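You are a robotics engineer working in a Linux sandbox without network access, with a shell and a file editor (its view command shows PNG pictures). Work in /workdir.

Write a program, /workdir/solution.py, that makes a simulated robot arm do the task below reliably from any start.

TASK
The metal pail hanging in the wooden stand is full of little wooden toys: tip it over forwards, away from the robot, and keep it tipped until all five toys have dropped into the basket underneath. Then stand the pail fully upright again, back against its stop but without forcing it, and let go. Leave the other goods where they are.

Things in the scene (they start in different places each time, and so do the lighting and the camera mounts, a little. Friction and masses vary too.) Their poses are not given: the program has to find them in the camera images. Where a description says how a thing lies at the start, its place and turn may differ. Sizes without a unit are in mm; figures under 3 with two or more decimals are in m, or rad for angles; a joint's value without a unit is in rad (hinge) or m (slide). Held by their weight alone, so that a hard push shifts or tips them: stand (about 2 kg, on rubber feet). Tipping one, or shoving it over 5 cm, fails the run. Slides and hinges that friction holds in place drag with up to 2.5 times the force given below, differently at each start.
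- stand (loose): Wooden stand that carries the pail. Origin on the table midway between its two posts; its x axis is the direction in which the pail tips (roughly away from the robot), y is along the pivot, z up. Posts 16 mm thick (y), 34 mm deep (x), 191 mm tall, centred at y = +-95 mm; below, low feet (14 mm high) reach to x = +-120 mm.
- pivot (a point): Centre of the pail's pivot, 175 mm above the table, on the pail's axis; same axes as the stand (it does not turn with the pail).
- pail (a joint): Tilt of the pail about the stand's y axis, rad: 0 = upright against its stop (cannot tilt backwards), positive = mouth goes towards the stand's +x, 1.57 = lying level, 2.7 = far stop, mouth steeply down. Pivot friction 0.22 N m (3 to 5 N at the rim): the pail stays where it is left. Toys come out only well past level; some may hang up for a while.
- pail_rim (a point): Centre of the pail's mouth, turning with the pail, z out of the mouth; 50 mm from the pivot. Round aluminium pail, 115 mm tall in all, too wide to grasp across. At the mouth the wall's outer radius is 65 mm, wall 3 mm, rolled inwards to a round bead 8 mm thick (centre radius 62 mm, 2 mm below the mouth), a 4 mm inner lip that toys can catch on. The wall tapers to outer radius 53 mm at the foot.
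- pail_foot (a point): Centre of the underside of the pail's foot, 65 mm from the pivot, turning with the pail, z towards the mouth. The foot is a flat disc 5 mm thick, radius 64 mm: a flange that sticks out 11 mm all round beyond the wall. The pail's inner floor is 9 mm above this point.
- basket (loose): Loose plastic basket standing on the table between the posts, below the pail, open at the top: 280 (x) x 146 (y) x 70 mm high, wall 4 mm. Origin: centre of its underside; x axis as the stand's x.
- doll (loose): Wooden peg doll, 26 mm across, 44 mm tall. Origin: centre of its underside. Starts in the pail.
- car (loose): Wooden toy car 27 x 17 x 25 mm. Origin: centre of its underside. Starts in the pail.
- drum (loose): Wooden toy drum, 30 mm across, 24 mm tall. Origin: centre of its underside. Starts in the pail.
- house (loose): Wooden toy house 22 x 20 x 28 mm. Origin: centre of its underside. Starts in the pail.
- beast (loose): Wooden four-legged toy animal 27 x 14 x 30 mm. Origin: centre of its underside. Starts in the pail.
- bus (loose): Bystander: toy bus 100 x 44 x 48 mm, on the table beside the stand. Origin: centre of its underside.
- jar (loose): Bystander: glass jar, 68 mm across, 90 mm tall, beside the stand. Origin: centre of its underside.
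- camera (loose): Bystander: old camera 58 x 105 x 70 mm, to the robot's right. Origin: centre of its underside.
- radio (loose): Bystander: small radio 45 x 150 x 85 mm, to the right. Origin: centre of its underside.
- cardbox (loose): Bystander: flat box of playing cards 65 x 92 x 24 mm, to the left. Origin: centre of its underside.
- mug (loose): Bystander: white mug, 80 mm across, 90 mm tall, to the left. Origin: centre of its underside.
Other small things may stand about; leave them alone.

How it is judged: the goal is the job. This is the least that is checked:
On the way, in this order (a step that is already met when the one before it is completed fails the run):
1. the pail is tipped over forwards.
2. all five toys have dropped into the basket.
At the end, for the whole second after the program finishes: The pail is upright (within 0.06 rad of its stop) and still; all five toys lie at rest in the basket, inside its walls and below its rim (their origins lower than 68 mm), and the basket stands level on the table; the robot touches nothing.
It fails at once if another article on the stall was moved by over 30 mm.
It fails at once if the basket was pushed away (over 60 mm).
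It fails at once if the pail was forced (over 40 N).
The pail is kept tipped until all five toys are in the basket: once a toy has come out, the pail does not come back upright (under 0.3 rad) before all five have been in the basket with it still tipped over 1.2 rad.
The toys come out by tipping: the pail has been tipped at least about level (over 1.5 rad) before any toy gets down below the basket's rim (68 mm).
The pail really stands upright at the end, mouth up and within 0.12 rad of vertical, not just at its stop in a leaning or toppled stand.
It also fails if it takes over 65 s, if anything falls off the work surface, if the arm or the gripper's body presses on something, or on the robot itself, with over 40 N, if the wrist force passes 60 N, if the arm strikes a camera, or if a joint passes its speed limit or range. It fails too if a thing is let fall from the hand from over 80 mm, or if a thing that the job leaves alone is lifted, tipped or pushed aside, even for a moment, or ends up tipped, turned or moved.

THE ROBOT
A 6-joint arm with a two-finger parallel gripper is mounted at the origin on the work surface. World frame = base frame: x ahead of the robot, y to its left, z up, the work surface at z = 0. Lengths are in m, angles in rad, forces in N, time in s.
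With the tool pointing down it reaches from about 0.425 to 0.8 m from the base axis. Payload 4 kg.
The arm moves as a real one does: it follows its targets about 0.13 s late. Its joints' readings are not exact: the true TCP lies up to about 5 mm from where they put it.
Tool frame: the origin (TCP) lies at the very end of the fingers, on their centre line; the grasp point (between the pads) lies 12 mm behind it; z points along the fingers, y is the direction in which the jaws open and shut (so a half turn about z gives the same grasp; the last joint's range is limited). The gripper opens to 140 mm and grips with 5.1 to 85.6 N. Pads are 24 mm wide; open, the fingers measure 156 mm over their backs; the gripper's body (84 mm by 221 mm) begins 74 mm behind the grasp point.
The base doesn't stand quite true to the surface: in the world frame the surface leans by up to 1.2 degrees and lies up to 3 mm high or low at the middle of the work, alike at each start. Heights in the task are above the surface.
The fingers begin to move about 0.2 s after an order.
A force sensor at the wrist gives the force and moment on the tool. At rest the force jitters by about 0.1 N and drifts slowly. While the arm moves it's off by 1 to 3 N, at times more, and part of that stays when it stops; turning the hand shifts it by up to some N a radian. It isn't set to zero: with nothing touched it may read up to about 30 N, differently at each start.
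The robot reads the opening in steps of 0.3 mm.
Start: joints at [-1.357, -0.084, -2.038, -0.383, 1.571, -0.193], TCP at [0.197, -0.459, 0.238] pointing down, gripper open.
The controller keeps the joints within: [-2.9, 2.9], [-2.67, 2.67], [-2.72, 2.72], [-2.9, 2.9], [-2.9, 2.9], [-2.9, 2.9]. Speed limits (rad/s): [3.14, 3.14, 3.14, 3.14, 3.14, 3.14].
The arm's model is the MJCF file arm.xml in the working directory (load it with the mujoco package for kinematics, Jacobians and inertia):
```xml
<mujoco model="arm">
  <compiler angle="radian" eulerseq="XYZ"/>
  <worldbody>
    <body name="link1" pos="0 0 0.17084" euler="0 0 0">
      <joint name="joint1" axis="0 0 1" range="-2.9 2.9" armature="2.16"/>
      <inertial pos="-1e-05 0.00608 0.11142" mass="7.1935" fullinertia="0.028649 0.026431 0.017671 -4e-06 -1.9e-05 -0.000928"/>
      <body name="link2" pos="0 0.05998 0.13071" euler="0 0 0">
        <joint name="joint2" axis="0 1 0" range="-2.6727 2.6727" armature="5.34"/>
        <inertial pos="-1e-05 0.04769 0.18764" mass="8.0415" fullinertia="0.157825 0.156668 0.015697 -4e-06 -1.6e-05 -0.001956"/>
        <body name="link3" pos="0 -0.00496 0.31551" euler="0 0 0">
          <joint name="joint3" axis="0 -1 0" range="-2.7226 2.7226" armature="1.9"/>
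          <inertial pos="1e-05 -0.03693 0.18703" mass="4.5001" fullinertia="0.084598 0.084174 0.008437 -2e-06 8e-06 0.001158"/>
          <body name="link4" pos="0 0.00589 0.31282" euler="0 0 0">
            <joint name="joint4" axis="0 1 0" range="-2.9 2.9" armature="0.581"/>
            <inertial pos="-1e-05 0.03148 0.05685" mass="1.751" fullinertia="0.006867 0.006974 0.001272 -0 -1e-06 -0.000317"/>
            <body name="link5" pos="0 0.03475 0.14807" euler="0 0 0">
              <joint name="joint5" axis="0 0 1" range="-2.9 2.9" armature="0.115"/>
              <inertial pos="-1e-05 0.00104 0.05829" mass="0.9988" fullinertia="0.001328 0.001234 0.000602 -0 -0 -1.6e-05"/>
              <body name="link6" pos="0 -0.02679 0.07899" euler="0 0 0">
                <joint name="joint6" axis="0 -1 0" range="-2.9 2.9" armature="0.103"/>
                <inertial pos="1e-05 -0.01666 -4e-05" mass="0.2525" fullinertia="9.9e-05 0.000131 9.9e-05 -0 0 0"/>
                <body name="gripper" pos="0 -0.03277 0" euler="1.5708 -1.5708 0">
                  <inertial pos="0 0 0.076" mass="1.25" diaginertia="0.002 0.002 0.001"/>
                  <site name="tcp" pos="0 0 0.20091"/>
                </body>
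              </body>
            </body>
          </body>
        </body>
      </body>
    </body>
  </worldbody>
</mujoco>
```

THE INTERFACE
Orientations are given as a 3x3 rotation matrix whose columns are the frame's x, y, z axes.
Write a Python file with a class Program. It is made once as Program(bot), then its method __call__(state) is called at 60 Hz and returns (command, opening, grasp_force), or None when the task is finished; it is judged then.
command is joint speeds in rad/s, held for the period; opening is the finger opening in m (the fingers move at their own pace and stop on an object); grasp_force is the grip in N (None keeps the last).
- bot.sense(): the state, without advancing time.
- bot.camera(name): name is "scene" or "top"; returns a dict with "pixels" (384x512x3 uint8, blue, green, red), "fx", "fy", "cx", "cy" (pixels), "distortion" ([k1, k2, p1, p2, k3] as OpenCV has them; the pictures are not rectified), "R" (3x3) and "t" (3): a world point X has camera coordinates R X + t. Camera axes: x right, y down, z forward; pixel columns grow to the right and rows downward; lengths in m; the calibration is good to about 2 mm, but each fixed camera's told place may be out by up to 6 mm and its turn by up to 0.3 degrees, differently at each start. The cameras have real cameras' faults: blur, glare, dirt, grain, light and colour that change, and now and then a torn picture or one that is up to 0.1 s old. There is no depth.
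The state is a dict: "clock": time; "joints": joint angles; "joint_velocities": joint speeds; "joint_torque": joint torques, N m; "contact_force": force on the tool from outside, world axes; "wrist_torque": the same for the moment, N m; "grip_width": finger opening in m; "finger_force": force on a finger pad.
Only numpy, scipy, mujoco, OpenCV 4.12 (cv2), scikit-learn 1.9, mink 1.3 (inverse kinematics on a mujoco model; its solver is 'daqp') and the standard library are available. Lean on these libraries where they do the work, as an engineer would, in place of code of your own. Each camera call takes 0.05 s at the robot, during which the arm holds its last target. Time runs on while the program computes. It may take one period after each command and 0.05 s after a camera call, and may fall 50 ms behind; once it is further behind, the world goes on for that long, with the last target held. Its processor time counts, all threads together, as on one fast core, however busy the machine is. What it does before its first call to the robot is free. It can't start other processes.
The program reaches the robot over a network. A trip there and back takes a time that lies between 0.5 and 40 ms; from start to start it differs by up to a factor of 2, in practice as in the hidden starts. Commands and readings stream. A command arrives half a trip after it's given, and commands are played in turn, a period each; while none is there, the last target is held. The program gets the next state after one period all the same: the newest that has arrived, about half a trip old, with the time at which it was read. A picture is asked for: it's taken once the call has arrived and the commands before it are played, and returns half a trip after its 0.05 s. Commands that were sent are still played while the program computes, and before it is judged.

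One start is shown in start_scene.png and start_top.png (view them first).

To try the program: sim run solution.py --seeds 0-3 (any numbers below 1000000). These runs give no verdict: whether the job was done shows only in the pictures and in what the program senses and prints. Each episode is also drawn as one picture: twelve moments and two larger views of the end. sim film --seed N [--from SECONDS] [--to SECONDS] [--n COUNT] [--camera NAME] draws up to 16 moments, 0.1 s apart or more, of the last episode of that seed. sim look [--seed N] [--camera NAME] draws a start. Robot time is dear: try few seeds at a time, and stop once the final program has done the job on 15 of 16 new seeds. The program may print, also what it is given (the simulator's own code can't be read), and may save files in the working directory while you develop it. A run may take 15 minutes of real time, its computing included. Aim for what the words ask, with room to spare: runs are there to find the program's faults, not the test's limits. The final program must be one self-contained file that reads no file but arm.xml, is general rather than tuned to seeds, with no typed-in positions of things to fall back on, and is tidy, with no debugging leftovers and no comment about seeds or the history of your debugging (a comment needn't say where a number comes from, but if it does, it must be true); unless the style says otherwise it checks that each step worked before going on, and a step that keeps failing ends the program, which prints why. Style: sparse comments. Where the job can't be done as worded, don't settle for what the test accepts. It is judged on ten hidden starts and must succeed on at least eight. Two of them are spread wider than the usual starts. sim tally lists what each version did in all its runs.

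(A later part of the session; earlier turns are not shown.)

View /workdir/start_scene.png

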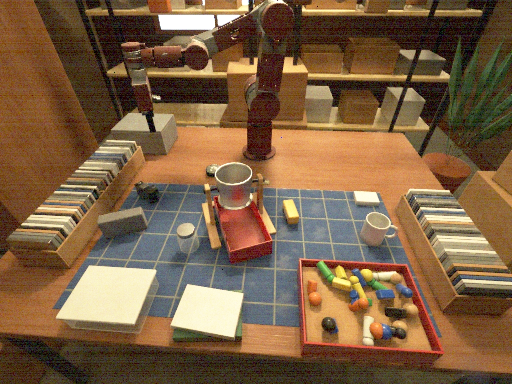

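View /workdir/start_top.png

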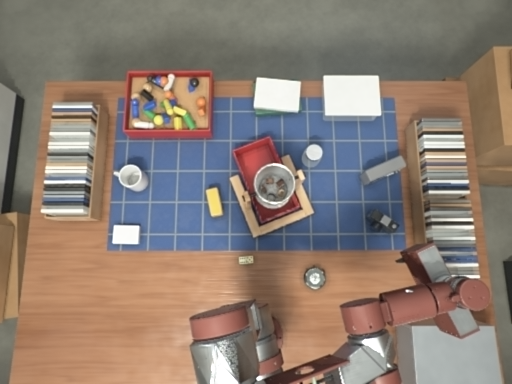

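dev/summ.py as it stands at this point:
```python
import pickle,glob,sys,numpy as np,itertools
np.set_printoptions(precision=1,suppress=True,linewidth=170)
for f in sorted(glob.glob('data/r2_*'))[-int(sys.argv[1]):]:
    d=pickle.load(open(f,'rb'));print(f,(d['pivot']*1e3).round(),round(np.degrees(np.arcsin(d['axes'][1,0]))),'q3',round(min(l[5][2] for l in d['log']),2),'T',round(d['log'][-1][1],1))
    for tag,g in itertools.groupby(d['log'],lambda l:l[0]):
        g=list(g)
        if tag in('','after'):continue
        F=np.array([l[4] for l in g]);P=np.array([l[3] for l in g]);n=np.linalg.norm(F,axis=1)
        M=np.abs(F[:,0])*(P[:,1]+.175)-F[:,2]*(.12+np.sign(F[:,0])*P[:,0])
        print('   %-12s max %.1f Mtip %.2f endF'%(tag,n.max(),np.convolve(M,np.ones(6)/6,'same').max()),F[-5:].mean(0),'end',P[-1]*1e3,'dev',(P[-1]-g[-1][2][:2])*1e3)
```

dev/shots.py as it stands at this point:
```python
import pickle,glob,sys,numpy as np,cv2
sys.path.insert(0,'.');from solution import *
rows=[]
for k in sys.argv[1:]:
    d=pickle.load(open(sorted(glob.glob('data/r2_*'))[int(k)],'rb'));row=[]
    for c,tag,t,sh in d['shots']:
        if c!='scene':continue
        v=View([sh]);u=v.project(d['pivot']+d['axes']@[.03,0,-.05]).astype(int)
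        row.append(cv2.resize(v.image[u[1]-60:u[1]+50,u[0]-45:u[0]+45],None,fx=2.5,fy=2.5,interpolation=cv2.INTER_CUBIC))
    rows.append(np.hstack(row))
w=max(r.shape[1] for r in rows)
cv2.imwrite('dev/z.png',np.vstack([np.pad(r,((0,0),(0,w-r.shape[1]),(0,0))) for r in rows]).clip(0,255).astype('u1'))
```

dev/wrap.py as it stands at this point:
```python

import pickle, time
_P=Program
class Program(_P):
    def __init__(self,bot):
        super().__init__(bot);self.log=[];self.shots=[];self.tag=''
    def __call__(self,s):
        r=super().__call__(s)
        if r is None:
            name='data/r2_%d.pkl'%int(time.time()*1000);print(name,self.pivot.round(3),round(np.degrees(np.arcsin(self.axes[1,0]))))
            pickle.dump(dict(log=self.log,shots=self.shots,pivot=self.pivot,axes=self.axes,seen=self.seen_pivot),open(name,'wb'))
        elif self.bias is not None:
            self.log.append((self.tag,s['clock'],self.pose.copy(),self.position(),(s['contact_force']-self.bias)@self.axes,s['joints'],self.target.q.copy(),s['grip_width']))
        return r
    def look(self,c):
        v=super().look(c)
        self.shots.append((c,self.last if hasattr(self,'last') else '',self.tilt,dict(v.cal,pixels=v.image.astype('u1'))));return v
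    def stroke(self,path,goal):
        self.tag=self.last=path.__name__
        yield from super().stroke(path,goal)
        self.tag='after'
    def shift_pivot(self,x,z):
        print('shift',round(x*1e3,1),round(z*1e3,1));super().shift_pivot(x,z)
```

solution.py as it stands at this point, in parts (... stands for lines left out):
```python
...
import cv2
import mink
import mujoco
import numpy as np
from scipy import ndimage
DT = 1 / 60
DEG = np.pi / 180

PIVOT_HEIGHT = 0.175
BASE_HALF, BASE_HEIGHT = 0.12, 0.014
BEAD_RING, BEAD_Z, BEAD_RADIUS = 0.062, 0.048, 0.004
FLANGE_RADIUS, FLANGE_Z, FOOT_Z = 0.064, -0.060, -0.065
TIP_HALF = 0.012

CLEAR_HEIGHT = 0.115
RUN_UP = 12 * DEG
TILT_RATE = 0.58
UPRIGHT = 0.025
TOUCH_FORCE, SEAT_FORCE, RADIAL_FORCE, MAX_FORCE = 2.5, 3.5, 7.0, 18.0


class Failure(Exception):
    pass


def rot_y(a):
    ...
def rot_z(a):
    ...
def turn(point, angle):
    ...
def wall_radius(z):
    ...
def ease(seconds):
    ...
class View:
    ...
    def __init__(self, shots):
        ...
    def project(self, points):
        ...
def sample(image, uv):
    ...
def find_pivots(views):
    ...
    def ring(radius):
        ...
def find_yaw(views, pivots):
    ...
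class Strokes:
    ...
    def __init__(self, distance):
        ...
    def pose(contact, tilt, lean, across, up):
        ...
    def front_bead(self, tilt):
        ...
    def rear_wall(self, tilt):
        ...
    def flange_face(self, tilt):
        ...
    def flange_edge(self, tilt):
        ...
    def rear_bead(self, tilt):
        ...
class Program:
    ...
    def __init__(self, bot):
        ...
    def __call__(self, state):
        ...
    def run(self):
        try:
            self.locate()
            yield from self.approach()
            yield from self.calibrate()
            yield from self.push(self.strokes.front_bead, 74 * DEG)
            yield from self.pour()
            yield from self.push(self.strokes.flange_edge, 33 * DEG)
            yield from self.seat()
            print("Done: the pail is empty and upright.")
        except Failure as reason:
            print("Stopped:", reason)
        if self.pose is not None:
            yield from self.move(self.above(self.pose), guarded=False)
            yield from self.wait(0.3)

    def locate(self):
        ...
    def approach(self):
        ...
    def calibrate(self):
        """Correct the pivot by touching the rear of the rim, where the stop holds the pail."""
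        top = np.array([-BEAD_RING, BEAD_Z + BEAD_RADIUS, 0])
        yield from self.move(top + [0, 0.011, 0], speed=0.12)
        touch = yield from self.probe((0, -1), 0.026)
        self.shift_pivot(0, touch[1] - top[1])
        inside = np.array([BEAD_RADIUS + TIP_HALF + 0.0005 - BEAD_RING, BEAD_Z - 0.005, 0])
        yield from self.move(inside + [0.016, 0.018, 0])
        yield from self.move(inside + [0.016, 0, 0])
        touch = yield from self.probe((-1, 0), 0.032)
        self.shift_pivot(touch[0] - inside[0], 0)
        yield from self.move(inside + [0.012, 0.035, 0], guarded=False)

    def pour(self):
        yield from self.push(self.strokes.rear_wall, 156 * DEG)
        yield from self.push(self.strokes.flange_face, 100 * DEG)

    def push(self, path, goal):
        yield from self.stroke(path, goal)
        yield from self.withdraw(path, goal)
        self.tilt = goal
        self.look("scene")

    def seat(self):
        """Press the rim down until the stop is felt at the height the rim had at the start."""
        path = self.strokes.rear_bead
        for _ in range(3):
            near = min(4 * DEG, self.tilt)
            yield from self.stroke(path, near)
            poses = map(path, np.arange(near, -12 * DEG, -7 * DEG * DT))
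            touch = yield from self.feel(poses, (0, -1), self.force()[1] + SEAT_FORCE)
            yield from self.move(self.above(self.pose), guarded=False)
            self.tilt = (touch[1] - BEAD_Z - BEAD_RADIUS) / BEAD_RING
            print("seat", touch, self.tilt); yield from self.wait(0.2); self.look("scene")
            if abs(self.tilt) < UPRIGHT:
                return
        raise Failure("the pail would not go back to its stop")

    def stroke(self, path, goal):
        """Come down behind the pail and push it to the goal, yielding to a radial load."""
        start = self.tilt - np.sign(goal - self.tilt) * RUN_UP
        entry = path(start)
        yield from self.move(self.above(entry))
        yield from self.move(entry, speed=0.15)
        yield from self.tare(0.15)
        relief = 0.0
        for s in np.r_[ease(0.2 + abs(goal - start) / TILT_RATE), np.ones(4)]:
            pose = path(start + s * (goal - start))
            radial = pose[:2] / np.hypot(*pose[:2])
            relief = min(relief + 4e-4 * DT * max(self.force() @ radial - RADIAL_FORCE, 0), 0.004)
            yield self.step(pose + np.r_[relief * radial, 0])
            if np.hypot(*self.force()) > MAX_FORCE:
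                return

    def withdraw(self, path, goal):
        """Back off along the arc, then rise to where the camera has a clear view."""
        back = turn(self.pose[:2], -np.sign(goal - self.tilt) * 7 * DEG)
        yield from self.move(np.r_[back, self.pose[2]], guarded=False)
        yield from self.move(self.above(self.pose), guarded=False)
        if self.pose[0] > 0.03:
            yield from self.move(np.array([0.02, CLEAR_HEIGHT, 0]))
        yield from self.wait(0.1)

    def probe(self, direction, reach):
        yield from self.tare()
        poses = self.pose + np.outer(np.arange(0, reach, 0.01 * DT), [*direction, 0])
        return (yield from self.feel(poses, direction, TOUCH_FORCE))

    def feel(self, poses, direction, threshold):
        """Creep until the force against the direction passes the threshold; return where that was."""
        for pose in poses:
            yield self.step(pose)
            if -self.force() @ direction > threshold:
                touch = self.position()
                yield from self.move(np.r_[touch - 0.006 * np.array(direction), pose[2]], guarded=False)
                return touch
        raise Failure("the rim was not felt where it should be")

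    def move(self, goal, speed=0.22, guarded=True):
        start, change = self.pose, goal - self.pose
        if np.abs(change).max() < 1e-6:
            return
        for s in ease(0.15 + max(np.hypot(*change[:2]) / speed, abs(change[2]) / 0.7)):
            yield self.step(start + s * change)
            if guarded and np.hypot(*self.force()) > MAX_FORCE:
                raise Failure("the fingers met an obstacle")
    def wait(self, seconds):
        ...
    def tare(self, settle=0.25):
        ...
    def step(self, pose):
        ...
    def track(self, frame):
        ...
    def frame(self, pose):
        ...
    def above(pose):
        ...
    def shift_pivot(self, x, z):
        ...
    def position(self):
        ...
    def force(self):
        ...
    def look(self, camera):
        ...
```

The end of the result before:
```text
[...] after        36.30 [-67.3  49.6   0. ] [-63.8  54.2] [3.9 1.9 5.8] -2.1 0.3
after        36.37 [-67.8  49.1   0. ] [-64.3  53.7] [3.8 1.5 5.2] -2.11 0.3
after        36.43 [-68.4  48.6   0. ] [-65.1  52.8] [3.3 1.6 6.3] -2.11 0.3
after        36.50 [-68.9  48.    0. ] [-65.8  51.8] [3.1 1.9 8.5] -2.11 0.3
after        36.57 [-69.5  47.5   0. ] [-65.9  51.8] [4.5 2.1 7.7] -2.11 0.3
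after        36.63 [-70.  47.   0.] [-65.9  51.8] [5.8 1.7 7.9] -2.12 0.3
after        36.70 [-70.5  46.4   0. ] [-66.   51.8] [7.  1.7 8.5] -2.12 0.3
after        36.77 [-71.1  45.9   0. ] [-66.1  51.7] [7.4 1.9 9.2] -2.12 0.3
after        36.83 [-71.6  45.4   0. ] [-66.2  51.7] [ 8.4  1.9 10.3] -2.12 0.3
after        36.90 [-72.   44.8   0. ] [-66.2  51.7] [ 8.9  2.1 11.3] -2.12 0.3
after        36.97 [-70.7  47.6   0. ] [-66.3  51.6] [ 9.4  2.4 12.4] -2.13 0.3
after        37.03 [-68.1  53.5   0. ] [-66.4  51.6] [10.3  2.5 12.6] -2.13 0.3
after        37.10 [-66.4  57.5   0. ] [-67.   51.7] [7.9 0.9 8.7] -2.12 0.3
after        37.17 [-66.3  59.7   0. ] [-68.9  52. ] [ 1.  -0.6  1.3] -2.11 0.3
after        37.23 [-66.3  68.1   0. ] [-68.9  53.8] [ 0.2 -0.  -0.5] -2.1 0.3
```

```bash
cd /workdir; cat > dev/v2.py <<'E'
import pickle,glob,sys
sys.path.insert(0,'.');from solution import *

def find_tilt(view, pivot, axes):
    blurred = cv2.GaussianBlur(np.sqrt(view.image), (0, 0), 0.6)
    gradient = np.dstack([cv2.Sobel(blurred, -1, 1, 0), cv2.Sobel(blurred, -1, 0, 1)]) / 8
    gx, gy = gradient[..., :3].copy(), gradient[..., 3:].copy()
    a = np.linspace(0, 2 * np.pi, 60, endpoint=False)
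    outward, tangent = np.c_[np.cos(a), np.sin(a), 0 * a], np.c_[-np.sin(a), np.cos(a), 0 * a]
    up = np.array([0, 0, 1.0])
    zs = np.linspace(-.05, .04, 20)[:, None]
    tilts = np.arange(-5, 161) * DEG
    scores = []
    for tilt in tilts:
        frame = axes @ rot_y(tilt)
        eye = (view.eye - pivot) @ frame
        facing = outward @ eye > 0
        points, directions = [], []
        for radius, z in ((BEAD_RING + BEAD_RADIUS, BEAD_Z), (FLANGE_RADIUS, (FOOT_Z+FLANGE_Z)/2)):
            seen = facing | ((eye[2] - z) * z > 0)
            points.append((radius * outward + z * up)[seen]); directions.append(tangent[seen])
        side = np.cross(up, eye); side /= np.linalg.norm(side)
        for s in (side, -side):
            points.append(wall_radius(zs) * s + zs * up); directions.append(np.tile(up + .11 * s, (len(zs), 1)))
        points, directions = np.concatenate(points), np.concatenate(directions)
        uv = view.project(points @ frame.T + pivot)
        along = view.project((points + .001 * directions) @ frame.T + pivot) - uv
        along /= np.linalg.norm(along, axis=1, keepdims=True)
        dx, dy = sample(gx, uv[None])[0], sample(gy, uv[None])[0]
        cross = np.linalg.norm(dx * along[:, 1:] - dy * along[:, :1], axis=1)
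        par = np.linalg.norm(dx * along[:, :1] + dy * along[:, 1:], axis=1)
        scores.append(np.clip(cross - par, -1, 1).mean())
    s = np.array(scores); k = s.argmax()
    return tilts[k], s[k], s[abs(tilts - tilts[k]) > .2].max()
if __name__=='__main__':
  import time
  for f in sorted(glob.glob('data/r2_*')):
    d=pickle.load(open(f,'rb'));o=''
    for c,tag,t,sh in d['shots']:
        if c!='scene':continue
        t0=time.process_time();a,s,s2=find_tilt(View([sh]),d['seen'],d['axes']);o+=' | %3.0f %3.0f %.2f %.2f'%(t/DEG,a/DEG,s,s2)
    print(o,round(time.process_time()-t0,2))
E
python dev/v2.py
```

```text
 |   0   0 0.73 0.45 |  74  70 0.56 0.41 | 156 150 0.60 0.32 | 100 104 0.66 0.53 |  33  32 0.79 0.44 |  33  -1 0.72 0.45 0.04
 |   0   3 0.79 0.46 |  74  78 0.69 0.47 | 156 150 0.55 0.29 | 100 102 0.55 0.41 |  33  33 0.64 0.36 |  -0   3 0.82 0.49 0.04
 |   0   2 0.78 0.46 |  74  78 0.64 0.51 | 156 149 0.50 0.31 | 100 105 0.58 0.43 |  33  27 0.68 0.60 |  -0   1 0.79 0.50 0.04
 |   0  -1 0.80 0.52 |  74  75 0.61 0.44 | 156 150 0.53 0.25 | 100 102 0.57 0.36 |  33  33 0.82 0.35 |  -0   1 0.80 0.48 0.05
 |   0   0 0.79 0.51 |  74  73 0.61 0.54 | 156 151 0.47 0.24 | 100 100 0.58 0.46 |  33  33 0.83 0.48 |  -0   0 0.80 0.50 0.04
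 |   0  -1 0.68 0.37 |  74  70 0.54 0.35 | 102  99 0.52 0.37 | 131 125 0.43 0.33 | 100 102 0.58 0.44 |  33  32 0.77 0.47 |  -0  -1 0.69 0.39 0.04
 |   0   1 0.81 0.51 |  74  78 0.72 0.43 | 102 103 0.46 0.34 | 131 125 0.40 0.36 | 100 103 0.56 0.42 |  33  34 0.85 0.35 |  -0   1 0.79 0.49 0.04
 |   0   1 0.83 0.51 |  74  70 0.69 0.60 | 102 103 0.71 0.52 | 131 124 0.57 0.40 | 100 105 0.63 0.47 |  33  26 0.78 0.65 |  -0  -1 0.82 0.54 0.04
 |   0  -1 0.86 0.53 |  74  76 0.52 0.46 | 102 103 0.52 0.42 | 131 121 0.40 0.34 | 100 104 0.53 0.38 |  33  34 0.66 0.40 |   8  10 0.82 0.59 |   7   8 0.81 0.58 |   6   6 0.79 0.46 0.04
```

```bash
cd /workdir; python - <<'E'
s=open('dev/v2.py').read()
s=s.replace("""        side = np.cross""","""        if eye[2] > BEAD_Z:
            points.append((BEAD_RING - BEAD_RADIUS) * outward + BEAD_Z * up); directions.append(tangent)
        side = np.cross""")
open('dev/v2.py','w').write(s)
E
python dev/v2.py; cat > dev/v3.py <<'E'
import pickle,glob,sys
sys.path.insert(0,'.');sys.path.insert(0,'dev');from solution import *
from v2 import find_tilt
out=[]
for f in sorted(glob.glob('data/r2_*')):
    d=pickle.load(open(f,'rb'))
    for c,tag,t,sh in d['shots']:
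        if c!='scene' or abs(t/DEG-101)>3:continue
        v=View([sh]);a=find_tilt(v,d['seen'],d['axes'])[0]
        g=np.linspace(-.075,.075,51);P=np.stack(np.broadcast_arrays(g[:,None],g,BEAD_Z),-1)
        im=sample(v.image,v.project(P@(d['axes']@rot_y(a)).T+d['seen']))
        im=cv2.resize(im,None,fx=6,fy=6,interpolation=cv2.INTER_CUBIC).clip(0,255).astype('u1');cv2.circle(im,(153,153),100,(0,255,0));cv2.putText(im,tag,(5,15),0,.5,(255,255,255));out.append(im)
while len(out)%5:out.append(0*im)
cv2.imwrite('dev/z.png',np.vstack([np.hstack(out[i:i+5]) for i in range(0,len(out),5)]))
E
python dev/v3.py
```

View /workdir/dev/z.png

```text
 |   0  -1 0.74 0.45 |  74  70 0.60 0.38 | 156 150 0.60 0.32 | 100 103 0.65 0.48 |  33  32 0.74 0.42 |  33   1 0.66 0.38 0.04
 |   0   0 0.83 0.56 |  74  77 0.63 0.43 | 156 150 0.55 0.28 | 100 101 0.52 0.34 |  33  33 0.67 0.39 |  -0   4 0.83 0.47 0.04
 |   0  -1 0.71 0.54 |  74  73 0.57 0.43 | 156 149 0.50 0.27 | 100 101 0.54 0.36 |  33  26 0.59 0.53 |  -0   3 0.69 0.44 0.04
 |   0  -1 0.83 0.50 |  74  74 0.62 0.37 | 156 150 0.53 0.25 | 100 103 0.56 0.34 |  33  33 0.72 0.35 |  -0   1 0.76 0.46 0.04
 |   0   0 0.78 0.50 |  74  73 0.64 0.46 | 156 151 0.47 0.23 | 100 104 0.56 0.43 |  33  33 0.78 0.49 |  -0   0 0.71 0.46 0.04
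 |   0  -1 0.69 0.38 |  74  70 0.58 0.37 | 102 102 0.53 0.35 | 131 124 0.41 0.30 | 100 102 0.59 0.38 |  33  33 0.74 0.49 |  -0  -2 0.66 0.42 0.04
 |   0  -1 0.80 0.50 |  74  77 0.63 0.33 | 102 103 0.44 0.28 | 131 129 0.47 0.37 | 100 103 0.53 0.37 |  33  34 0.67 0.37 |  -0   3 0.69 0.42 0.04
 |   0  -1 0.73 0.52 |  74  70 0.67 0.50 | 102 102 0.70 0.46 | 131 124 0.55 0.37 | 100 102 0.64 0.43 |  33  34 0.69 0.63 |  -0   3 0.70 0.46 0.04
 |   0  -1 0.89 0.54 |  74  76 0.50 0.41 | 102 102 0.50 0.36 | 131 120 0.35 0.35 | 100 104 0.51 0.32 |  33  34 0.61 0.41 |   8   8 0.84 0.55 |   7   6 0.80 0.51 |   6   7 0.76 0.56 0.04
```

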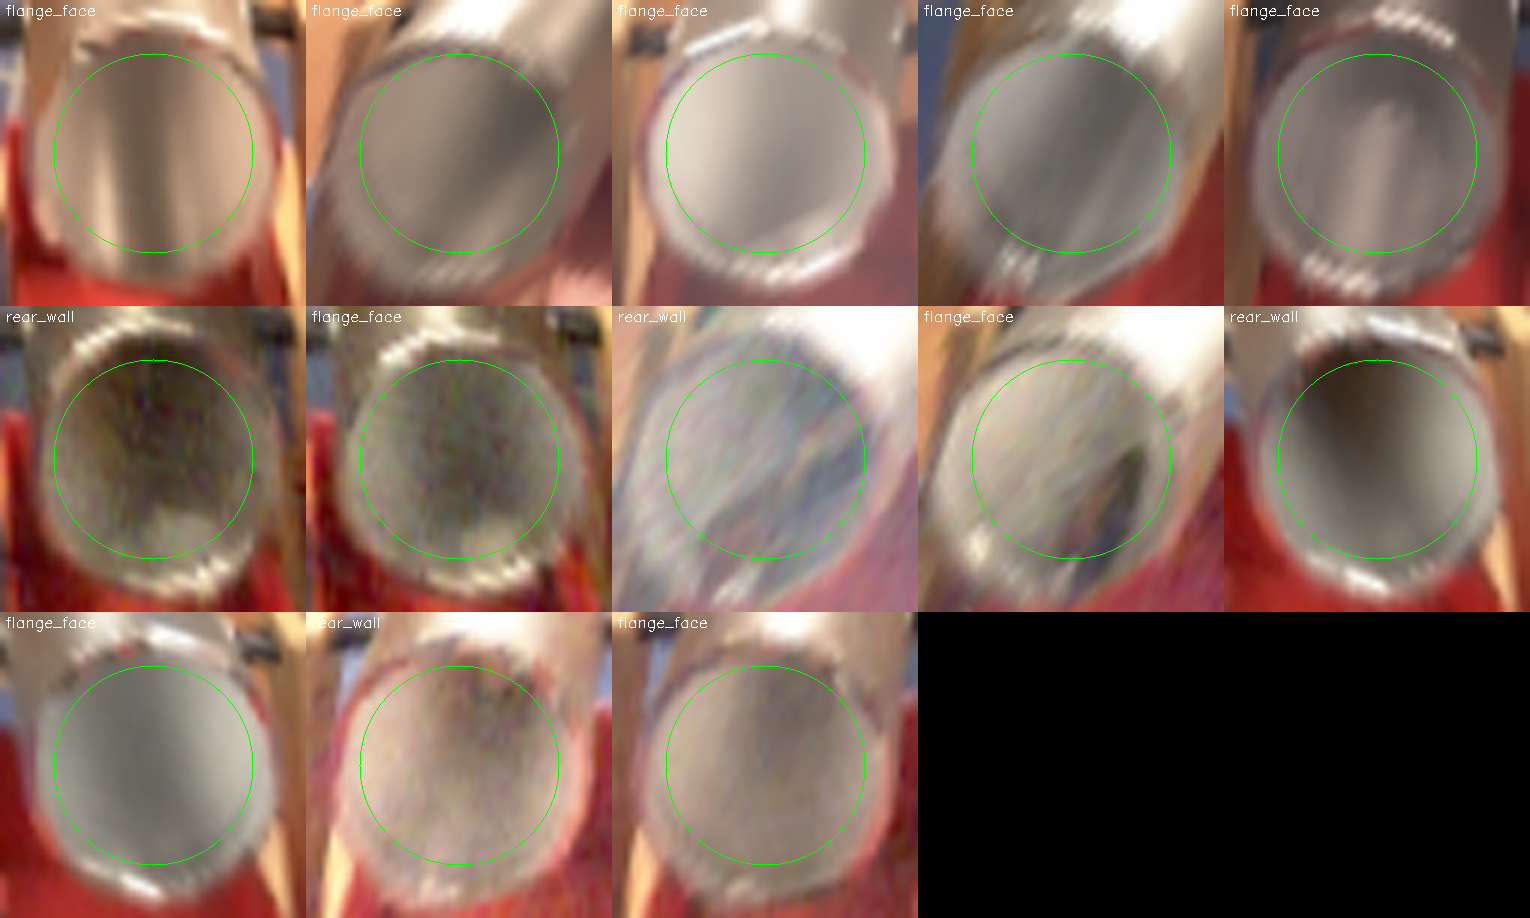

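```bash
cd /workdir; python - <<'E'
s=open('solution.py').read()
s=s.replace("#VISION\n",'''
def pail_edges(eye):
    """Points on the pail's visible edges and the edges' directions, for an eye in the pail's frame."""
    around = np.linspace(0, 2 * np.pi, 60, endpoint=False)
    axis = np.array([0, 0, 1.0])
    outward = np.c_[np.cos(around), np.sin(around), np.zeros(60)]
    near_side = outward @ eye > 0
    edges = []
    for radius, z, seen in (
        (BEAD_RING + BEAD_RADIUS, BEAD_Z, near_side | (eye[2] > BEAD_Z)),
        (BEAD_RING - BEAD_RADIUS, BEAD_Z, np.full(60, eye[2] > BEAD_Z)),
        (FLANGE_RADIUS, (FLANGE_Z + FOOT_Z) / 2, near_side | (eye[2] < FOOT_Z)),
    ):
        edges.append((radius * outward[seen] + z * axis, np.cross(axis, outward[seen])))
    zs = np.linspace(-0.05, 0.04, 20)[:, None]
    side = np.cross(axis, eye) / np.hypot(*eye[:2])
    for s in (side, -side):
        wall = wall_radius(zs) * s + zs * axis
        edges.append((wall, np.gradient(wall, axis=0)))
    return map(np.concatenate, zip(*edges))


def find_tilt(view, pivot, axes, low, high):
    """The tilt between low and high at which the pail's edges best match the picture's."""
    image = cv2.GaussianBlur(np.sqrt(view.image), (0, 0), 0.6)
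    gx, gy = cv2.Sobel(image, -1, 1, 0, scale=1 / 8), cv2.Sobel(image, -1, 0, 1, scale=1 / 8)

    def match(tilt):
        frame = axes @ rot_y(tilt)
        points, directions = pail_edges((view.eye - pivot) @ frame)
        uv = view.project(points @ frame.T + pivot)
        along = view.project((points + 0.001 * directions) @ frame.T + pivot) - uv
        cos, sin = (along / np.linalg.norm(along, axis=1, keepdims=True)).T[..., None]
        dx, dy = sample(gx, uv[None])[0], sample(gy, uv[None])[0]
        edge = np.linalg.norm(dx * sin - dy * cos, axis=1) - np.linalg.norm(dx * cos + dy * sin, axis=1)
        return np.clip(edge, -1, 1).mean()

    return max(np.arange(low, high, DEG), key=match)

#CLUTTER
''')
a=s.index("    def pour(self):");b=s.index("    def stroke(")
s=s[:a]+'''    def pour(self):
        """Tip to the far stop, then come back just far enough to see into the pail."""
        yield from self.push(self.strokes.rear_wall, FAR_STOP)
        yield from self.push(self.strokes.flange_face, 100 * DEG)
        yield from self.push(self.strokes.flange_edge, LOOK_IN)

    def push(self, path, goal):
        """Push the pail to the goal and check that it got there; return the view and tilt seen."""
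        for _ in range(2):
            yield from self.stroke(path, goal)
            yield from self.withdraw(goal)
            view = self.look("scene")
            low, high = sorted((self.tilt, goal))
            seen = find_tilt(view, self.seen_pivot, self.axes, low - 6 * DEG, high + 6 * DEG)
            if abs(seen - goal) < RUN_UP:
                self.tilt = goal
                return view, seen
            self.tilt = seen
        raise Failure(f"the pail stayed at {self.tilt:.2f} rad when pushed to {goal:.2f} rad")

    def seat(self):
        """Press the rim down to the height at which it was felt against the stop at the start."""
        path = self.strokes.rear_bead
        for _ in range(2):
            near = min(4 * DEG, self.tilt)
            yield from self.stroke(path, near)
            yield from self.creep(
                map(path, np.arange(near, -15 * DEG, -6 * DEG * DT)),
                lambda: self.position()[1] < RIM_TOP + 0.0002 or self.force()[1] > SEAT_FORCE)
            yield from self.wait(0.25)
            tip, pressing = self.position(), self.force()[1] > TOUCH_FORCE
            yield from self.move(np.r_[tip + [0, 0.008], 0], guarded=False)
            yield from self.move(self.above(self.pose))
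            if not pressing:
                raise Failure("the rim was not felt at the stop")
            self.tilt = max((tip[1] - RIM_TOP) / BEAD_RING, 0)
            if self.tilt < UPRIGHT:
                return
        raise Failure("the pail would not go back to its stop")

'''+s[b:]
a=s.index("    def probe(");b=s.index("    def move(")
s=s[:a]+'''    def probe(self, direction, reach):
        """Feel for the rim along a direction, back off and return where it was touched."""
        yield from self.tare()
        direction = np.array(direction)
        poses = self.pose + np.outer(np.arange(0, reach, 0.01 * DT), np.r_[direction, 0])
        yield from self.creep(poses, lambda: -self.force() @ direction > TOUCH_FORCE)
        touch = self.position()
        yield from self.move(np.r_[touch - 0.006 * direction, 0], guarded=False)
        return touch

    def creep(self, poses, arrived):
        for pose in poses:
            yield self.step(pose)
            if arrived():
                return
        raise Failure("the rim was not felt where it should be")

'''+s[b:]
s=s.replace("def withdraw(self, path, goal)","def withdraw(self, goal)").replace("front_bead, 74 * DEG","front_bead, LOOK_IN")
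s=s.replace("TIP_HALF = 0.012\n","RIM_TOP = BEAD_Z + BEAD_RADIUS\nTIP_HALF = 0.012\n").replace("UPRIGHT = 0.025","UPRIGHT, LOOK_IN, FAR_STOP = 0.025, 74 * DEG, 156 * DEG").replace("2.5, 3.5, 7.0, 18.0","2.5, 15.0, 7.0, 18.0")
s=s.replace("[-BEAD_RING, BEAD_Z + BEAD_RADIUS, 0]","[-BEAD_RING, RIM_TOP, 0]")
open('solution.py','w').write(s)
s=open('dev/wrap.py').read()
s=s.replace("self.tilt,dict","getattr(self,'goal',0),dict").replace("self.tag=self.last=path.__name__","self.tag=self.last=path.__name__;self.goal=goal")
s+='''    def seat(self):
        yield from super().seat()
        print('seat',round(self.tilt,3),'maxF',max(np.linalg.norm(l[4]) for l in self.log[-150:]).round(1))
        self.goal=0
        yield from self.wait(.2)
        self.look('scene')
'''
open('dev/wrap.py','w').write(s)
E
cat > dev/steps.py <<'E'
FAR_STOP=123*DEG
E
cat solution.py dev/wrap.py dev/steps.py > dev/t2.py; sim run dev/t2.py --seeds 0,6,8,15 | grep -v picture; cat solution.py dev/wrap.py > dev/t1.py;  sim run dev/t1.py --seeds 1,2,4,5 | grep -v picture; python dev/summ.py 8|grep -v 'front\|edge'; python dev/shots.py -8 -7 -6 -5 -4 -3 -2 -1
```

View /workdir/dev/z.png

```text
seed 0: ran (37.23 s, 0.23 s of it while the program computed)
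  peaks (forces smoothed over 0.04 s; joint_speed as a share of its limit): {'wrist_N': 10.37, 'joint_speed': 0.58}
  printed:
    shift 0.0 -3.7
    shift 3.8 0.0
    seat 0 maxF 10.5
    Done: the pail is empty and upright.
    data/r2_1799221405934.pkl [ 0.471 -0.1    0.171] -26
seed 6: ran (38.4 s, 0.22 s of it while the program computed)
  peaks (forces smoothed over 0.04 s; joint_speed as a share of its limit): {'wrist_N': 10.33, 'joint_speed': 0.65}
  printed:
    shift 0.0 -4.1
    shift 1.5 0.0
    seat 0 maxF 11.0
    Done: the pail is empty and upright.
    data/r2_1799221406780.pkl [ 0.553 -0.042  0.171] -7
seed 8: ran (38.99 s, 0.2 s of it while the program computed)
  peaks (forces smoothed over 0.04 s; joint_speed as a share of its limit): {'wrist_N': 11.43, 'joint_speed': 0.62}
  printed:
    shift 0.0 -5.7
    shift -3.4 0.0
    seat 0 maxF 12.2
    Done: the pail is empty and upright.
    data/r2_1799221418629.pkl [ 0.488 -0.235  0.169] -23
seed 15: ran (38.33 s, 0.19 s of it while the program computed)
  peaks (forces smoothed over 0.04 s; joint_speed as a share of its limit): {'wrist_N': 9.92, 'joint_speed': 0.59}
  printed:
    shift 0.0 -2.8
    shift -0.1 0.0
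    seat 0 maxF 10.6
    Done: the pail is empty and upright.
    data/r2_1799221406945.pkl [0.582 0.099 0.172] -24
4 run
seed 1: ran (40.56 s, 0.2 s of it while the program computed)
  peaks (forces smoothed over 0.04 s; joint_speed as a share of its limit): {'wrist_N': 10.57, 'joint_speed': 0.59}
  printed:
    shift 0.0 -2.1
    shift 4.1 0.0
    seat 0 maxF 11.0
    Done: the pail is empty and upright.
    data/r2_1799221494842.pkl [0.523 0.117 0.173] -19
seed 2: ran (41.23 s, 0.2 s of it while the program computed)
  peaks (forces smoothed over 0.04 s; joint_speed as a share of its limit): {'wrist_N': 10.45, 'joint_speed': 0.59}
  printed:
    shift 0.0 -4.3
    shift -2.3 0.0
    seat 0 maxF 11.1
    Done: the pail is empty and upright.
    data/r2_1799221496050.pkl [ 0.479 -0.139  0.171] -21
seed 4: ran (40.12 s, 0.17 s of it while the program computed)
  peaks (forces smoothed over 0.04 s; joint_speed as a share of its limit): {'wrist_N': 10.21, 'joint_speed': 0.65}
  printed:
    shift 0.0 -4.8
    shift 8.8 0.0
    seat 0 maxF 11.0
    Done: the pail is empty and upright.
    data/r2_1799221498343.pkl [ 0.566 -0.1    0.17 ] -9
seed 5: ran (40.86 s, 0.19 s of it while the program computed)
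  peaks (forces smoothed over 0.04 s; joint_speed as a share of its limit): {'wrist_N': 12.02, 'joint_speed': 0.64}
  printed:
    shift 0.0 -2.9
    shift 2.4 0.0
    seat 0 maxF 9.3
    Done: the pail is empty and upright.
    data/r2_1799221494845.pkl [0.589 0.094 0.172] -11
4 run
data/r2_1799221405934.pkl [ 471. -100.  171.] -26 q3 -2.5 T 35.9
   rear_wall    max 7.6 Mtip 0.99 endF [-0.4  0.9  6.5] end [76.4 34.2] dev [0.9 0.6]
   flange_face  max 5.5 Mtip 1.30 endF [2.  0.1 3. ] end [-32.2  66.4] dev [1.1 1.5]
   rear_bead    max 6.2 Mtip 0.68 endF [2.4 0.  4.1] end [-57.5  60. ] dev [2.  3.8]
data/r2_1799221406780.pkl [553. -42. 171.] -7 q3 -2.44 T 37.1
   rear_wall    max 8.0 Mtip 1.31 endF [-0.9  0.3  7.1] end [76.7 34.5] dev [1.2 1. ]
   flange_face  max 5.9 Mtip 1.31 endF [3.6 0.1 1.1] end [-30.   71.2] dev [2.1 3.8]
   rear_bead    max 6.7 Mtip 0.70 endF [ 2.3 -0.3  4.3] end [-57.2  61.1] dev [2.3 4.9]
data/r2_1799221406945.pkl [582.  99. 172.] -24 q3 -2.24 T 37.0
   rear_wall    max 8.8 Mtip 1.24 endF [-0.8 -0.3  7.1] end [76.3 35. ] dev [0.9 1.5]
   flange_face  max 5.0 Mtip 1.11 endF [ 3.1 -0.1  1.3] end [-30.3  71.2] dev [1.7 3.5]
   rear_bead    max 6.7 Mtip 0.71 endF [ 1.9 -0.4  4.6] end [-57.2  61. ] dev [2.3 4.7]
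data/r2_1799221418629.pkl [ 488. -235.  169.] -23 q3 -2.47 T 37.6
   rear_wall    max 5.7 Mtip 0.82 endF [-1.   1.2  4.3] end [75.3 34. ] dev [-0.2  0.4]
   flange_face  max 3.5 Mtip 0.77 endF [1.8 0.2 2. ] end [-30.5  70.3] dev [1.7 3.2]
   rear_bead    max 5.1 Mtip 0.55 endF [ 1.4 -0.2  3.2] end [-57.6  60.3] dev [1.9 4.1]
data/r2_1799221494842.pkl [523. 117. 173.] -19 q3 -2.38 T 39.2
   rear_wall    max 9.0 Mtip 0.68 endF [7.9 1.6 3.4] end [85.5 -8.3] dev [1.1 1.2]
   flange_face  max 3.9 Mtip 0.66 endF [0.8 0.1 1.4] end [-31.3  69.6] dev [1.1 2.9]
   rear_bead    max 3.9 Mtip 0.58 endF [0.7 0.  2.5] end [-57.5  60.3] dev [2.  4.1]
data/r2_1799221494845.pkl [589.  94. 172.] -11 q3 -2.28 T 39.5
   rear_wall    max 10.3 Mtip 1.29 endF [4.2 2.  7.6] end [86.5 -8.2] dev [2.1 1.4]
   flange_face  max 6.7 Mtip 1.78 endF [ 2.  -0.9  5.1] end [-29.6  73.4] dev [2.4 5.7]
   rear_bead    max 8.0 Mtip 0.96 endF [ 3.2 -0.3  5.8] end [-56.5  62. ] dev [3.  5.8]
data/r2_1799221496050.pkl [ 479. -139.  171.] -21 q3 -2.51 T 39.9
   rear_wall    max 9.0 Mtip 1.23 endF [3.8 1.1 6.3] end [86.7 -8.8] dev [2.4 0.8]
   flange_face  max 5.6 Mtip 1.58 endF [2.6 0.3 3.4] end [-32.  67.] dev [0.9 1.3]
   rear_bead    max 7.1 Mtip 0.90 endF [3.  0.3 5.4] end [-57.   60.9] dev [2.5 4.7]
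data/r2_1799221498343.pkl [ 566. -100.  170.] -9 q3 -2.39 T 38.8
   rear_wall    max 8.3 Mtip 1.17 endF [4.1 0.7 5.6] end [86.4 -9.2] dev [2.  0.3]
   flange_face  max 6.3 Mtip 1.68 endF [2.1 0.2 4.7] end [-29.9  72.7] dev [2.1 5. ]
   rear_bead    max 7.1 Mtip 0.82 endF [2.3 0.2 5.5] end [-57.1  61.2] dev [2.4 5. ]
```

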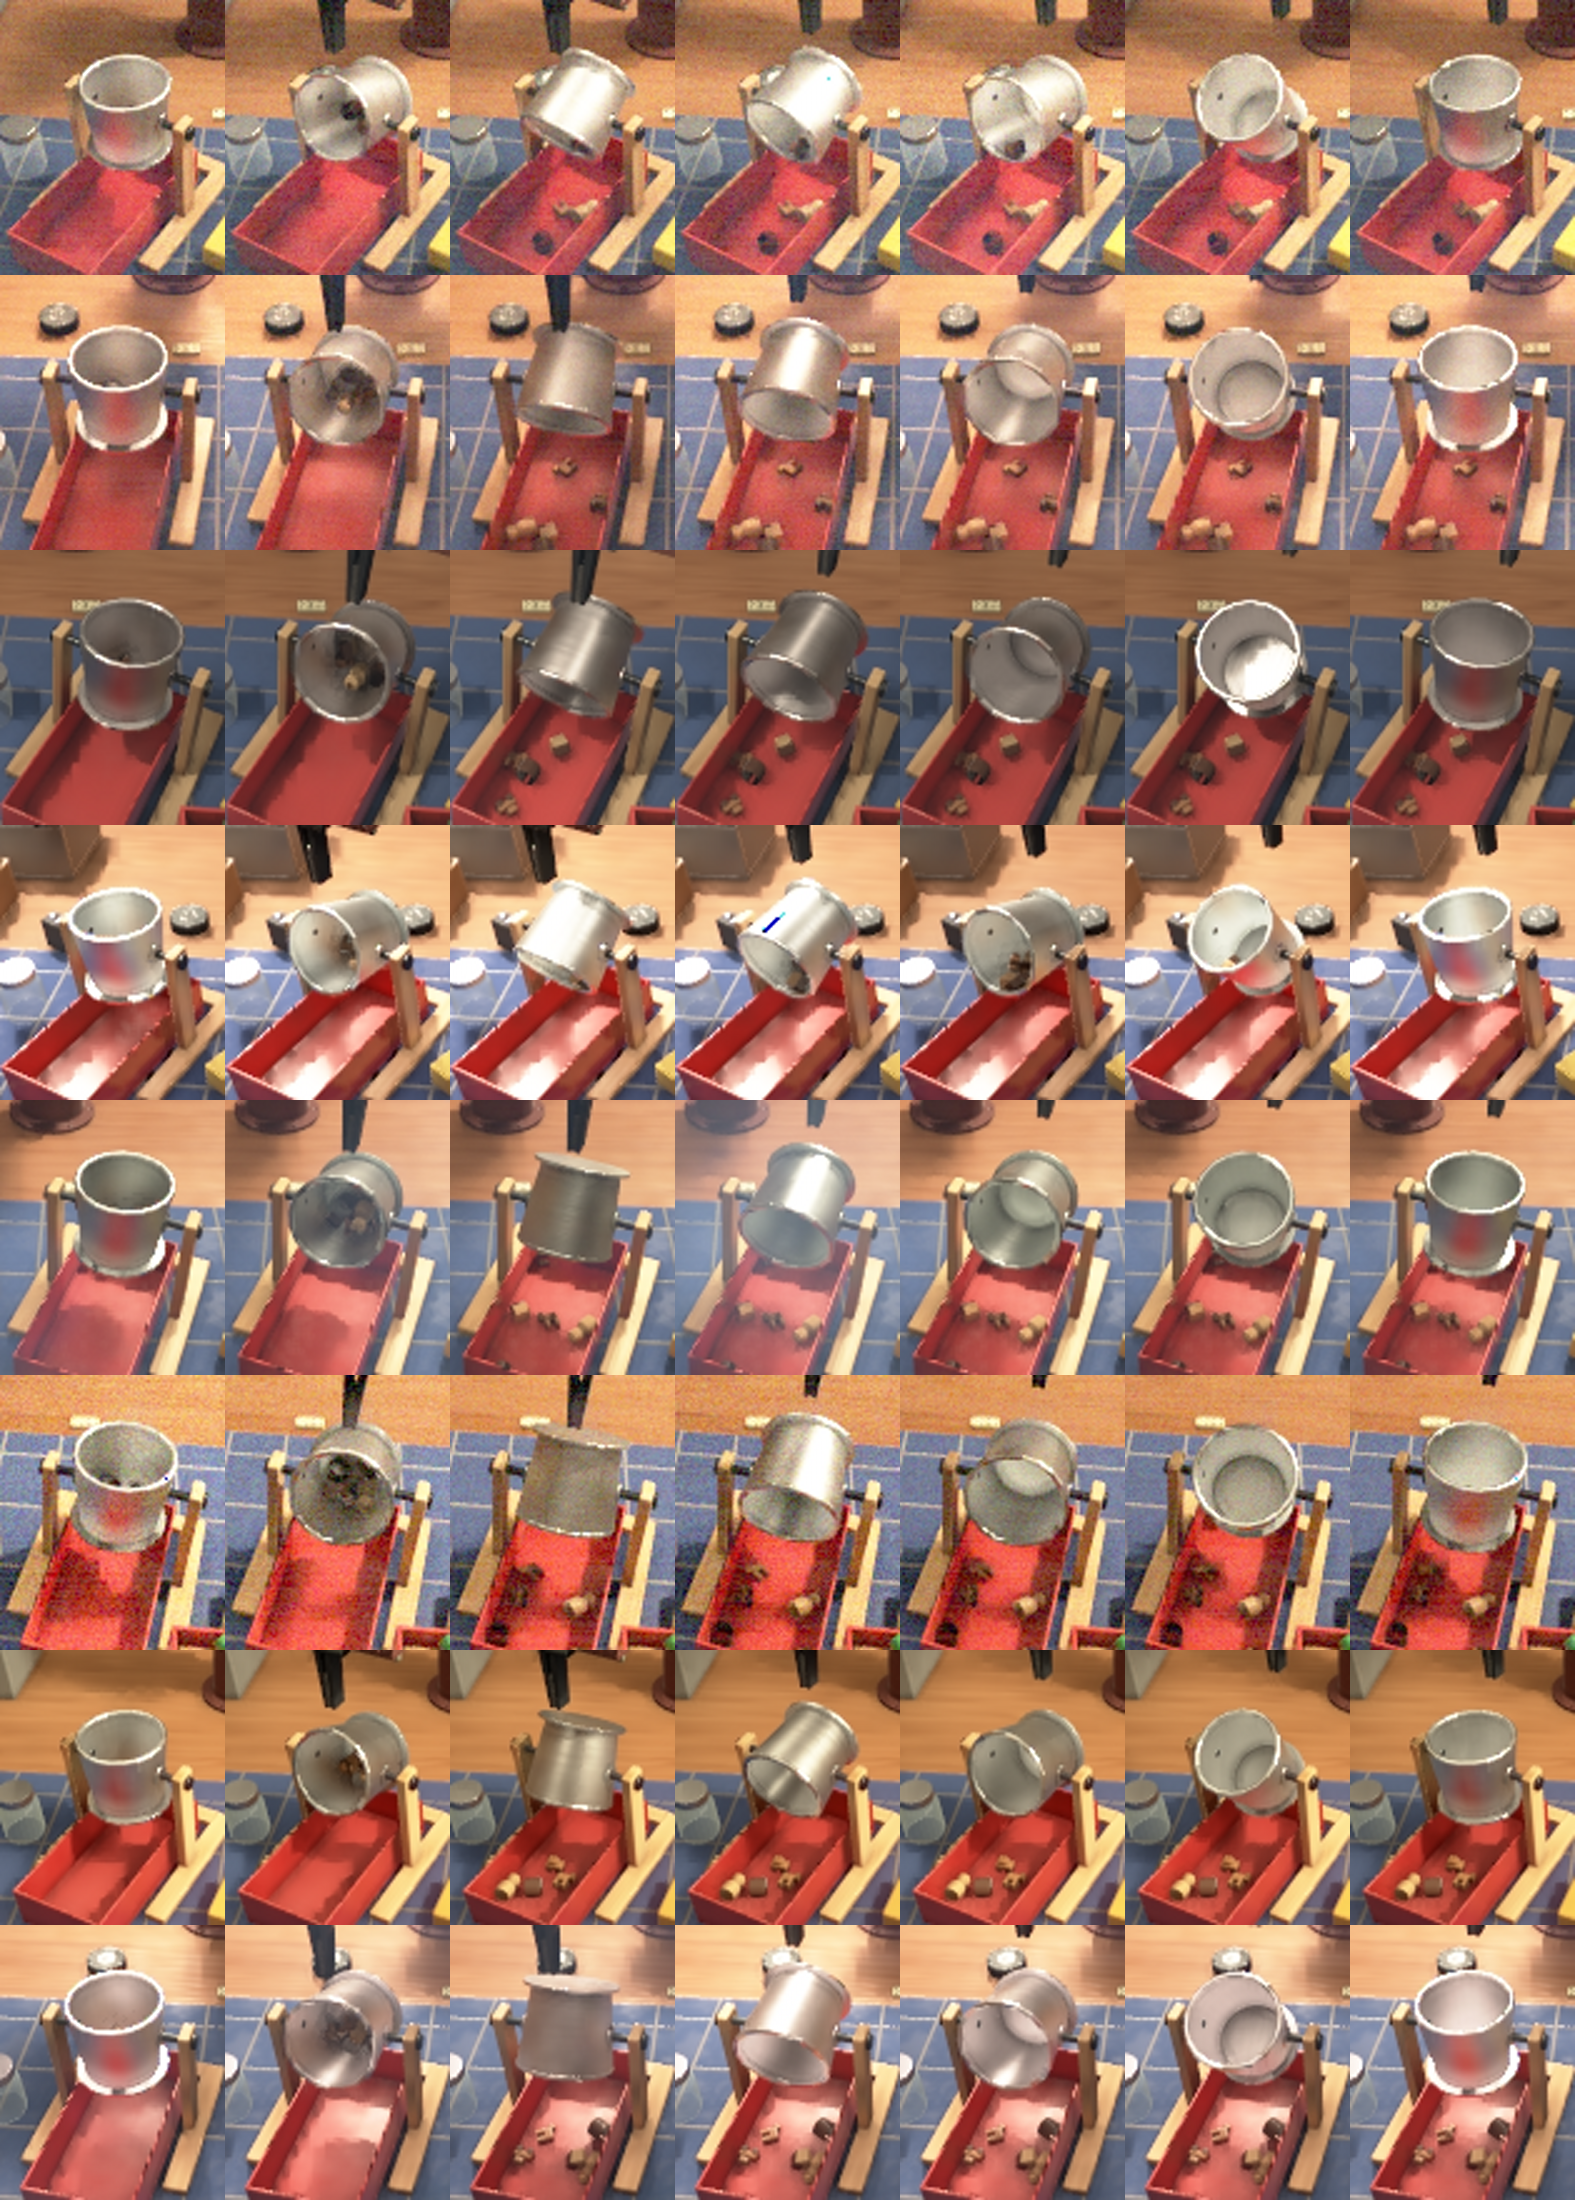

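```bash
cd /workdir; cat > dev/v3.py <<'E'
import pickle,glob,sys
sys.path.insert(0,'.');from solution import *
def clutter(view,pivot,axes,tilt,dbg=None):
    frame=axes@rot_y(tilt)
    g=np.arange(-.06,.0601,.003);x,y=np.meshgrid(g,g,indexing='ij')
    mouth=np.dstack([x,y,np.full_like(x,BEAD_Z)])
    im=sample(view.image,view.project(mouth@frame.T+pivot))
    use=(np.hypot(x,y)<.052)&(x>-.015)&(abs(y)<.035)
    L=cv2.GaussianBlur(np.log(im+10),(0,0),1.)
    b=L[...,0];ref=np.median(b[use])
    dark=ref-b
    w=L[...,2]-L[...,0];warm=w-np.median(w[use])
    k=cv2.getStructuringElement(cv2.MORPH_ELLIPSE,(15,15))
    hat=cv2.morphologyEx(b,cv2.MORPH_BLACKHAT,k)
    top=lambda m:np.sort(m[use])[-12]
    if dbg is not None:
        o=im.copy();o[~use]*=.7;dbg.append(cv2.resize(o,None,fx=5,fy=5,interpolation=cv2.INTER_CUBIC).clip(0,255).astype('u1'))
    return top(dark),top(warm),top(hat)
out=[]
for f in sorted(glob.glob('data/r2_*')):
    d=pickle.load(open(f,'rb'))
    for c,tag,t,sh in d['shots']:
        if c!='scene' or abs(t/DEG-74)>3 or (tag=='front_bead' and len(sys.argv)<2):continue
        v=View([sh]);a=find_tilt(v,d['seen'],d['axes'],68*DEG,106*DEG)
        print(f[-10:],tag,round(a/DEG),np.round(clutter(v,d['seen'],d['axes'],a,out),2))
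while len(out)%8:out.append(0*out[0])
cv2.imwrite('dev/z.png',np.vstack([np.hstack(out[i:i+8]) for i in range(0,len(out),8)]))
E
python dev/v3.py all
```

View /workdir/dev/z.png

```text
946829.pkl front_bead 70 [0.81 0.22 0.74]
055590.pkl front_bead 77 [0.57 0.15 0.32]
057005.pkl front_bead 73 [0.3  0.12 0.27]
122764.pkl front_bead 74 [0.5  0.21 0.36]
123986.pkl front_bead 73 [0.52 0.35 0.36]
237813.pkl front_bead 70 [0.92 0.45 0.53]
238473.pkl front_bead 77 [0.48 0.08 0.35]
239103.pkl front_bead 70 [0.92 0.5  0.64]
247841.pkl front_bead 76 [0.56 0.21 0.38]
405934.pkl front_bead 77 [0.48 0.08 0.35]
405934.pkl flange_edge 80 [0.76 0.2  0.58]
406780.pkl front_bead 76 [0.56 0.21 0.38]
406780.pkl flange_edge 74 [0.2  0.02 0.26]
406945.pkl front_bead 71 [0.46 0.27 0.44]
406945.pkl flange_edge 75 [0.22 0.   0.23]
418629.pkl front_bead 72 [0.64 0.27 0.36]
418629.pkl flange_edge 74 [1.   0.46 0.66]
494842.pkl front_bead 77 [0.15 0.19 0.19]
494842.pkl flange_edge 75 [0.19 0.03 0.26]
494845.pkl front_bead 74 [0.46 0.22 0.45]
494845.pkl flange_edge 79 [0.17 0.06 0.25]
496050.pkl front_bead 72 [0.85 0.53 0.64]
496050.pkl flange_edge 76 [0.09 0.02 0.14]
498343.pkl front_bead 72 [0.34 0.11 0.21]
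498343.pkl flange_edge 75 [0.2  0.01 0.27]
```

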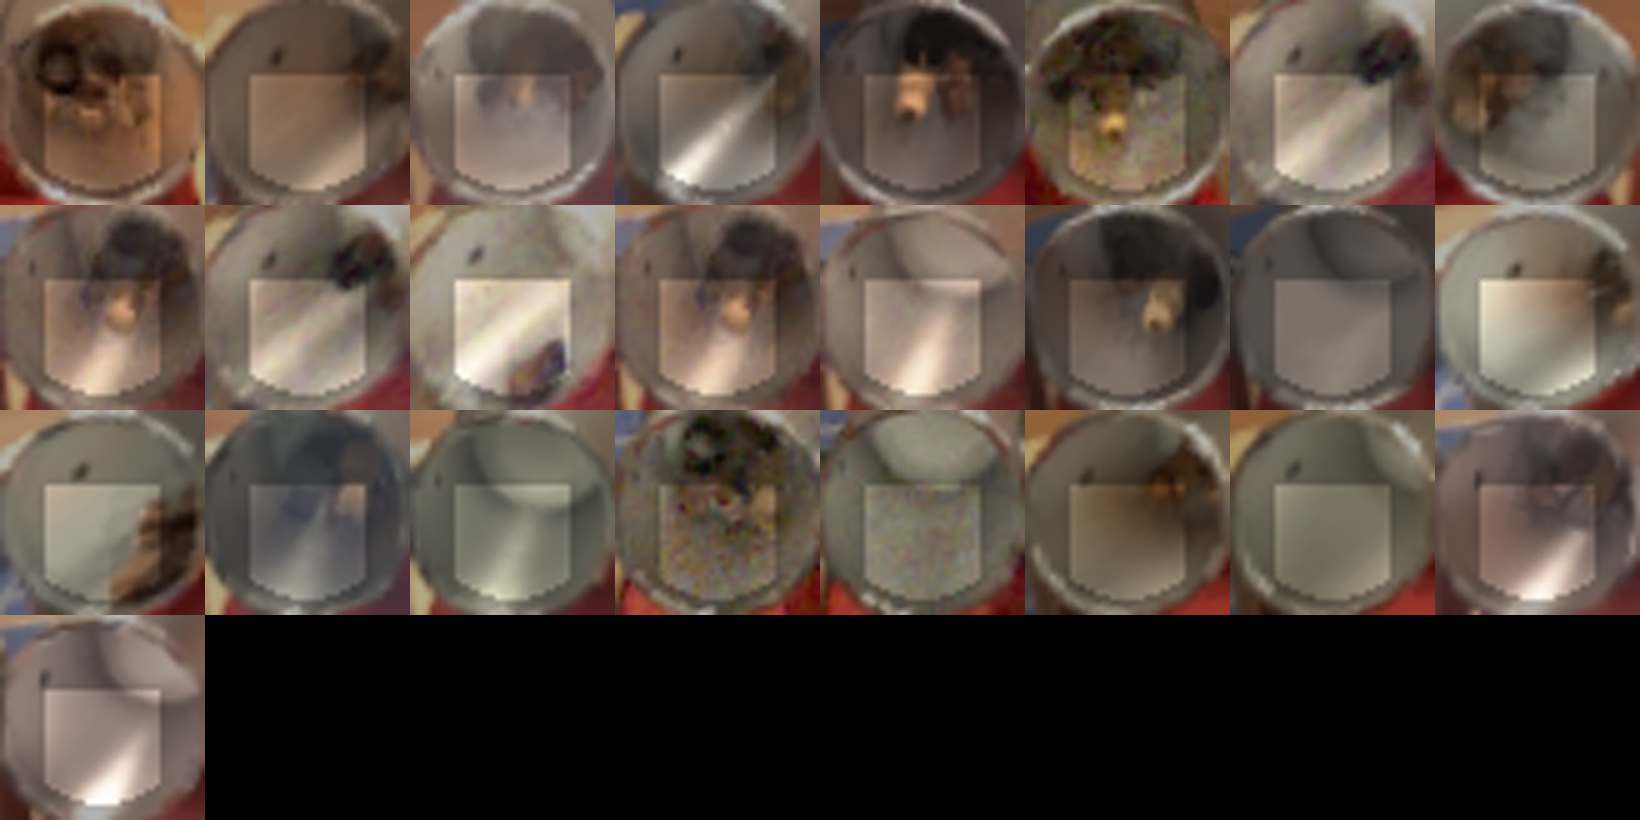

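```bash
cd /workdir; python - <<'E'
s=open('dev/v3.py').read()
s=s.replace("use=(np.hypot(x,y)<.052)&(x>-.015)&(abs(y)<.035)","use=(np.hypot(x,y)<.05)").replace("top(hat)","top(warm+.3*dark),top(np.where(x>-.005,warm+.3*dark,0))").replace("[-12]","[-15]")
open('dev/v3.py','w').write(s)
E
python dev/v3.py all | sort -k2,2
```

```text
405934.pkl flange_edge 80 [0.75 0.18 0.39 0.39]
406780.pkl flange_edge 74 [0.24 0.02 0.07 0.03]
406945.pkl flange_edge 75 [0.32 0.01 0.08 0.01]
418629.pkl flange_edge 74 [1.3  0.46 0.83 0.83]
494842.pkl flange_edge 75 [0.21 0.03 0.04 0.03]
494845.pkl flange_edge 79 [0.24 0.07 0.14 0.11]
496050.pkl flange_edge 76 [0.15 0.02 0.06 0.05]
498343.pkl flange_edge 75 [0.24 0.01 0.08 0.05]
055590.pkl front_bead 77 [0.73 0.21 0.42 0.15]
057005.pkl front_bead 73 [0.28 0.1  0.16 0.09]
122764.pkl front_bead 74 [0.66 0.29 0.44 0.35]
123986.pkl front_bead 73 [0.77 0.34 0.38 0.31]
237813.pkl front_bead 70 [0.86 0.42 0.65 0.55]
238473.pkl front_bead 77 [0.85 0.12 0.33 0.08]
239103.pkl front_bead 70 [0.82 0.49 0.7  0.52]
247841.pkl front_bead 76 [0.65 0.23 0.39 0.23]
405934.pkl front_bead 77 [0.85 0.12 0.33 0.08]
406780.pkl front_bead 76 [0.65 0.23 0.39 0.23]
406945.pkl front_bead 71 [0.59 0.26 0.27 0.25]
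418629.pkl front_bead 72 [0.87 0.26 0.52 0.37]
494842.pkl front_bead 77 [0.13 0.17 0.16 0.06]
494845.pkl front_bead 74 [0.76 0.24 0.42 0.26]
496050.pkl front_bead 72 [0.95 0.61 0.88 0.39]
498343.pkl front_bead 72 [0.4  0.13 0.22 0.12]
946829.pkl front_bead 70 [0.89 0.24 0.46 0.26]
```

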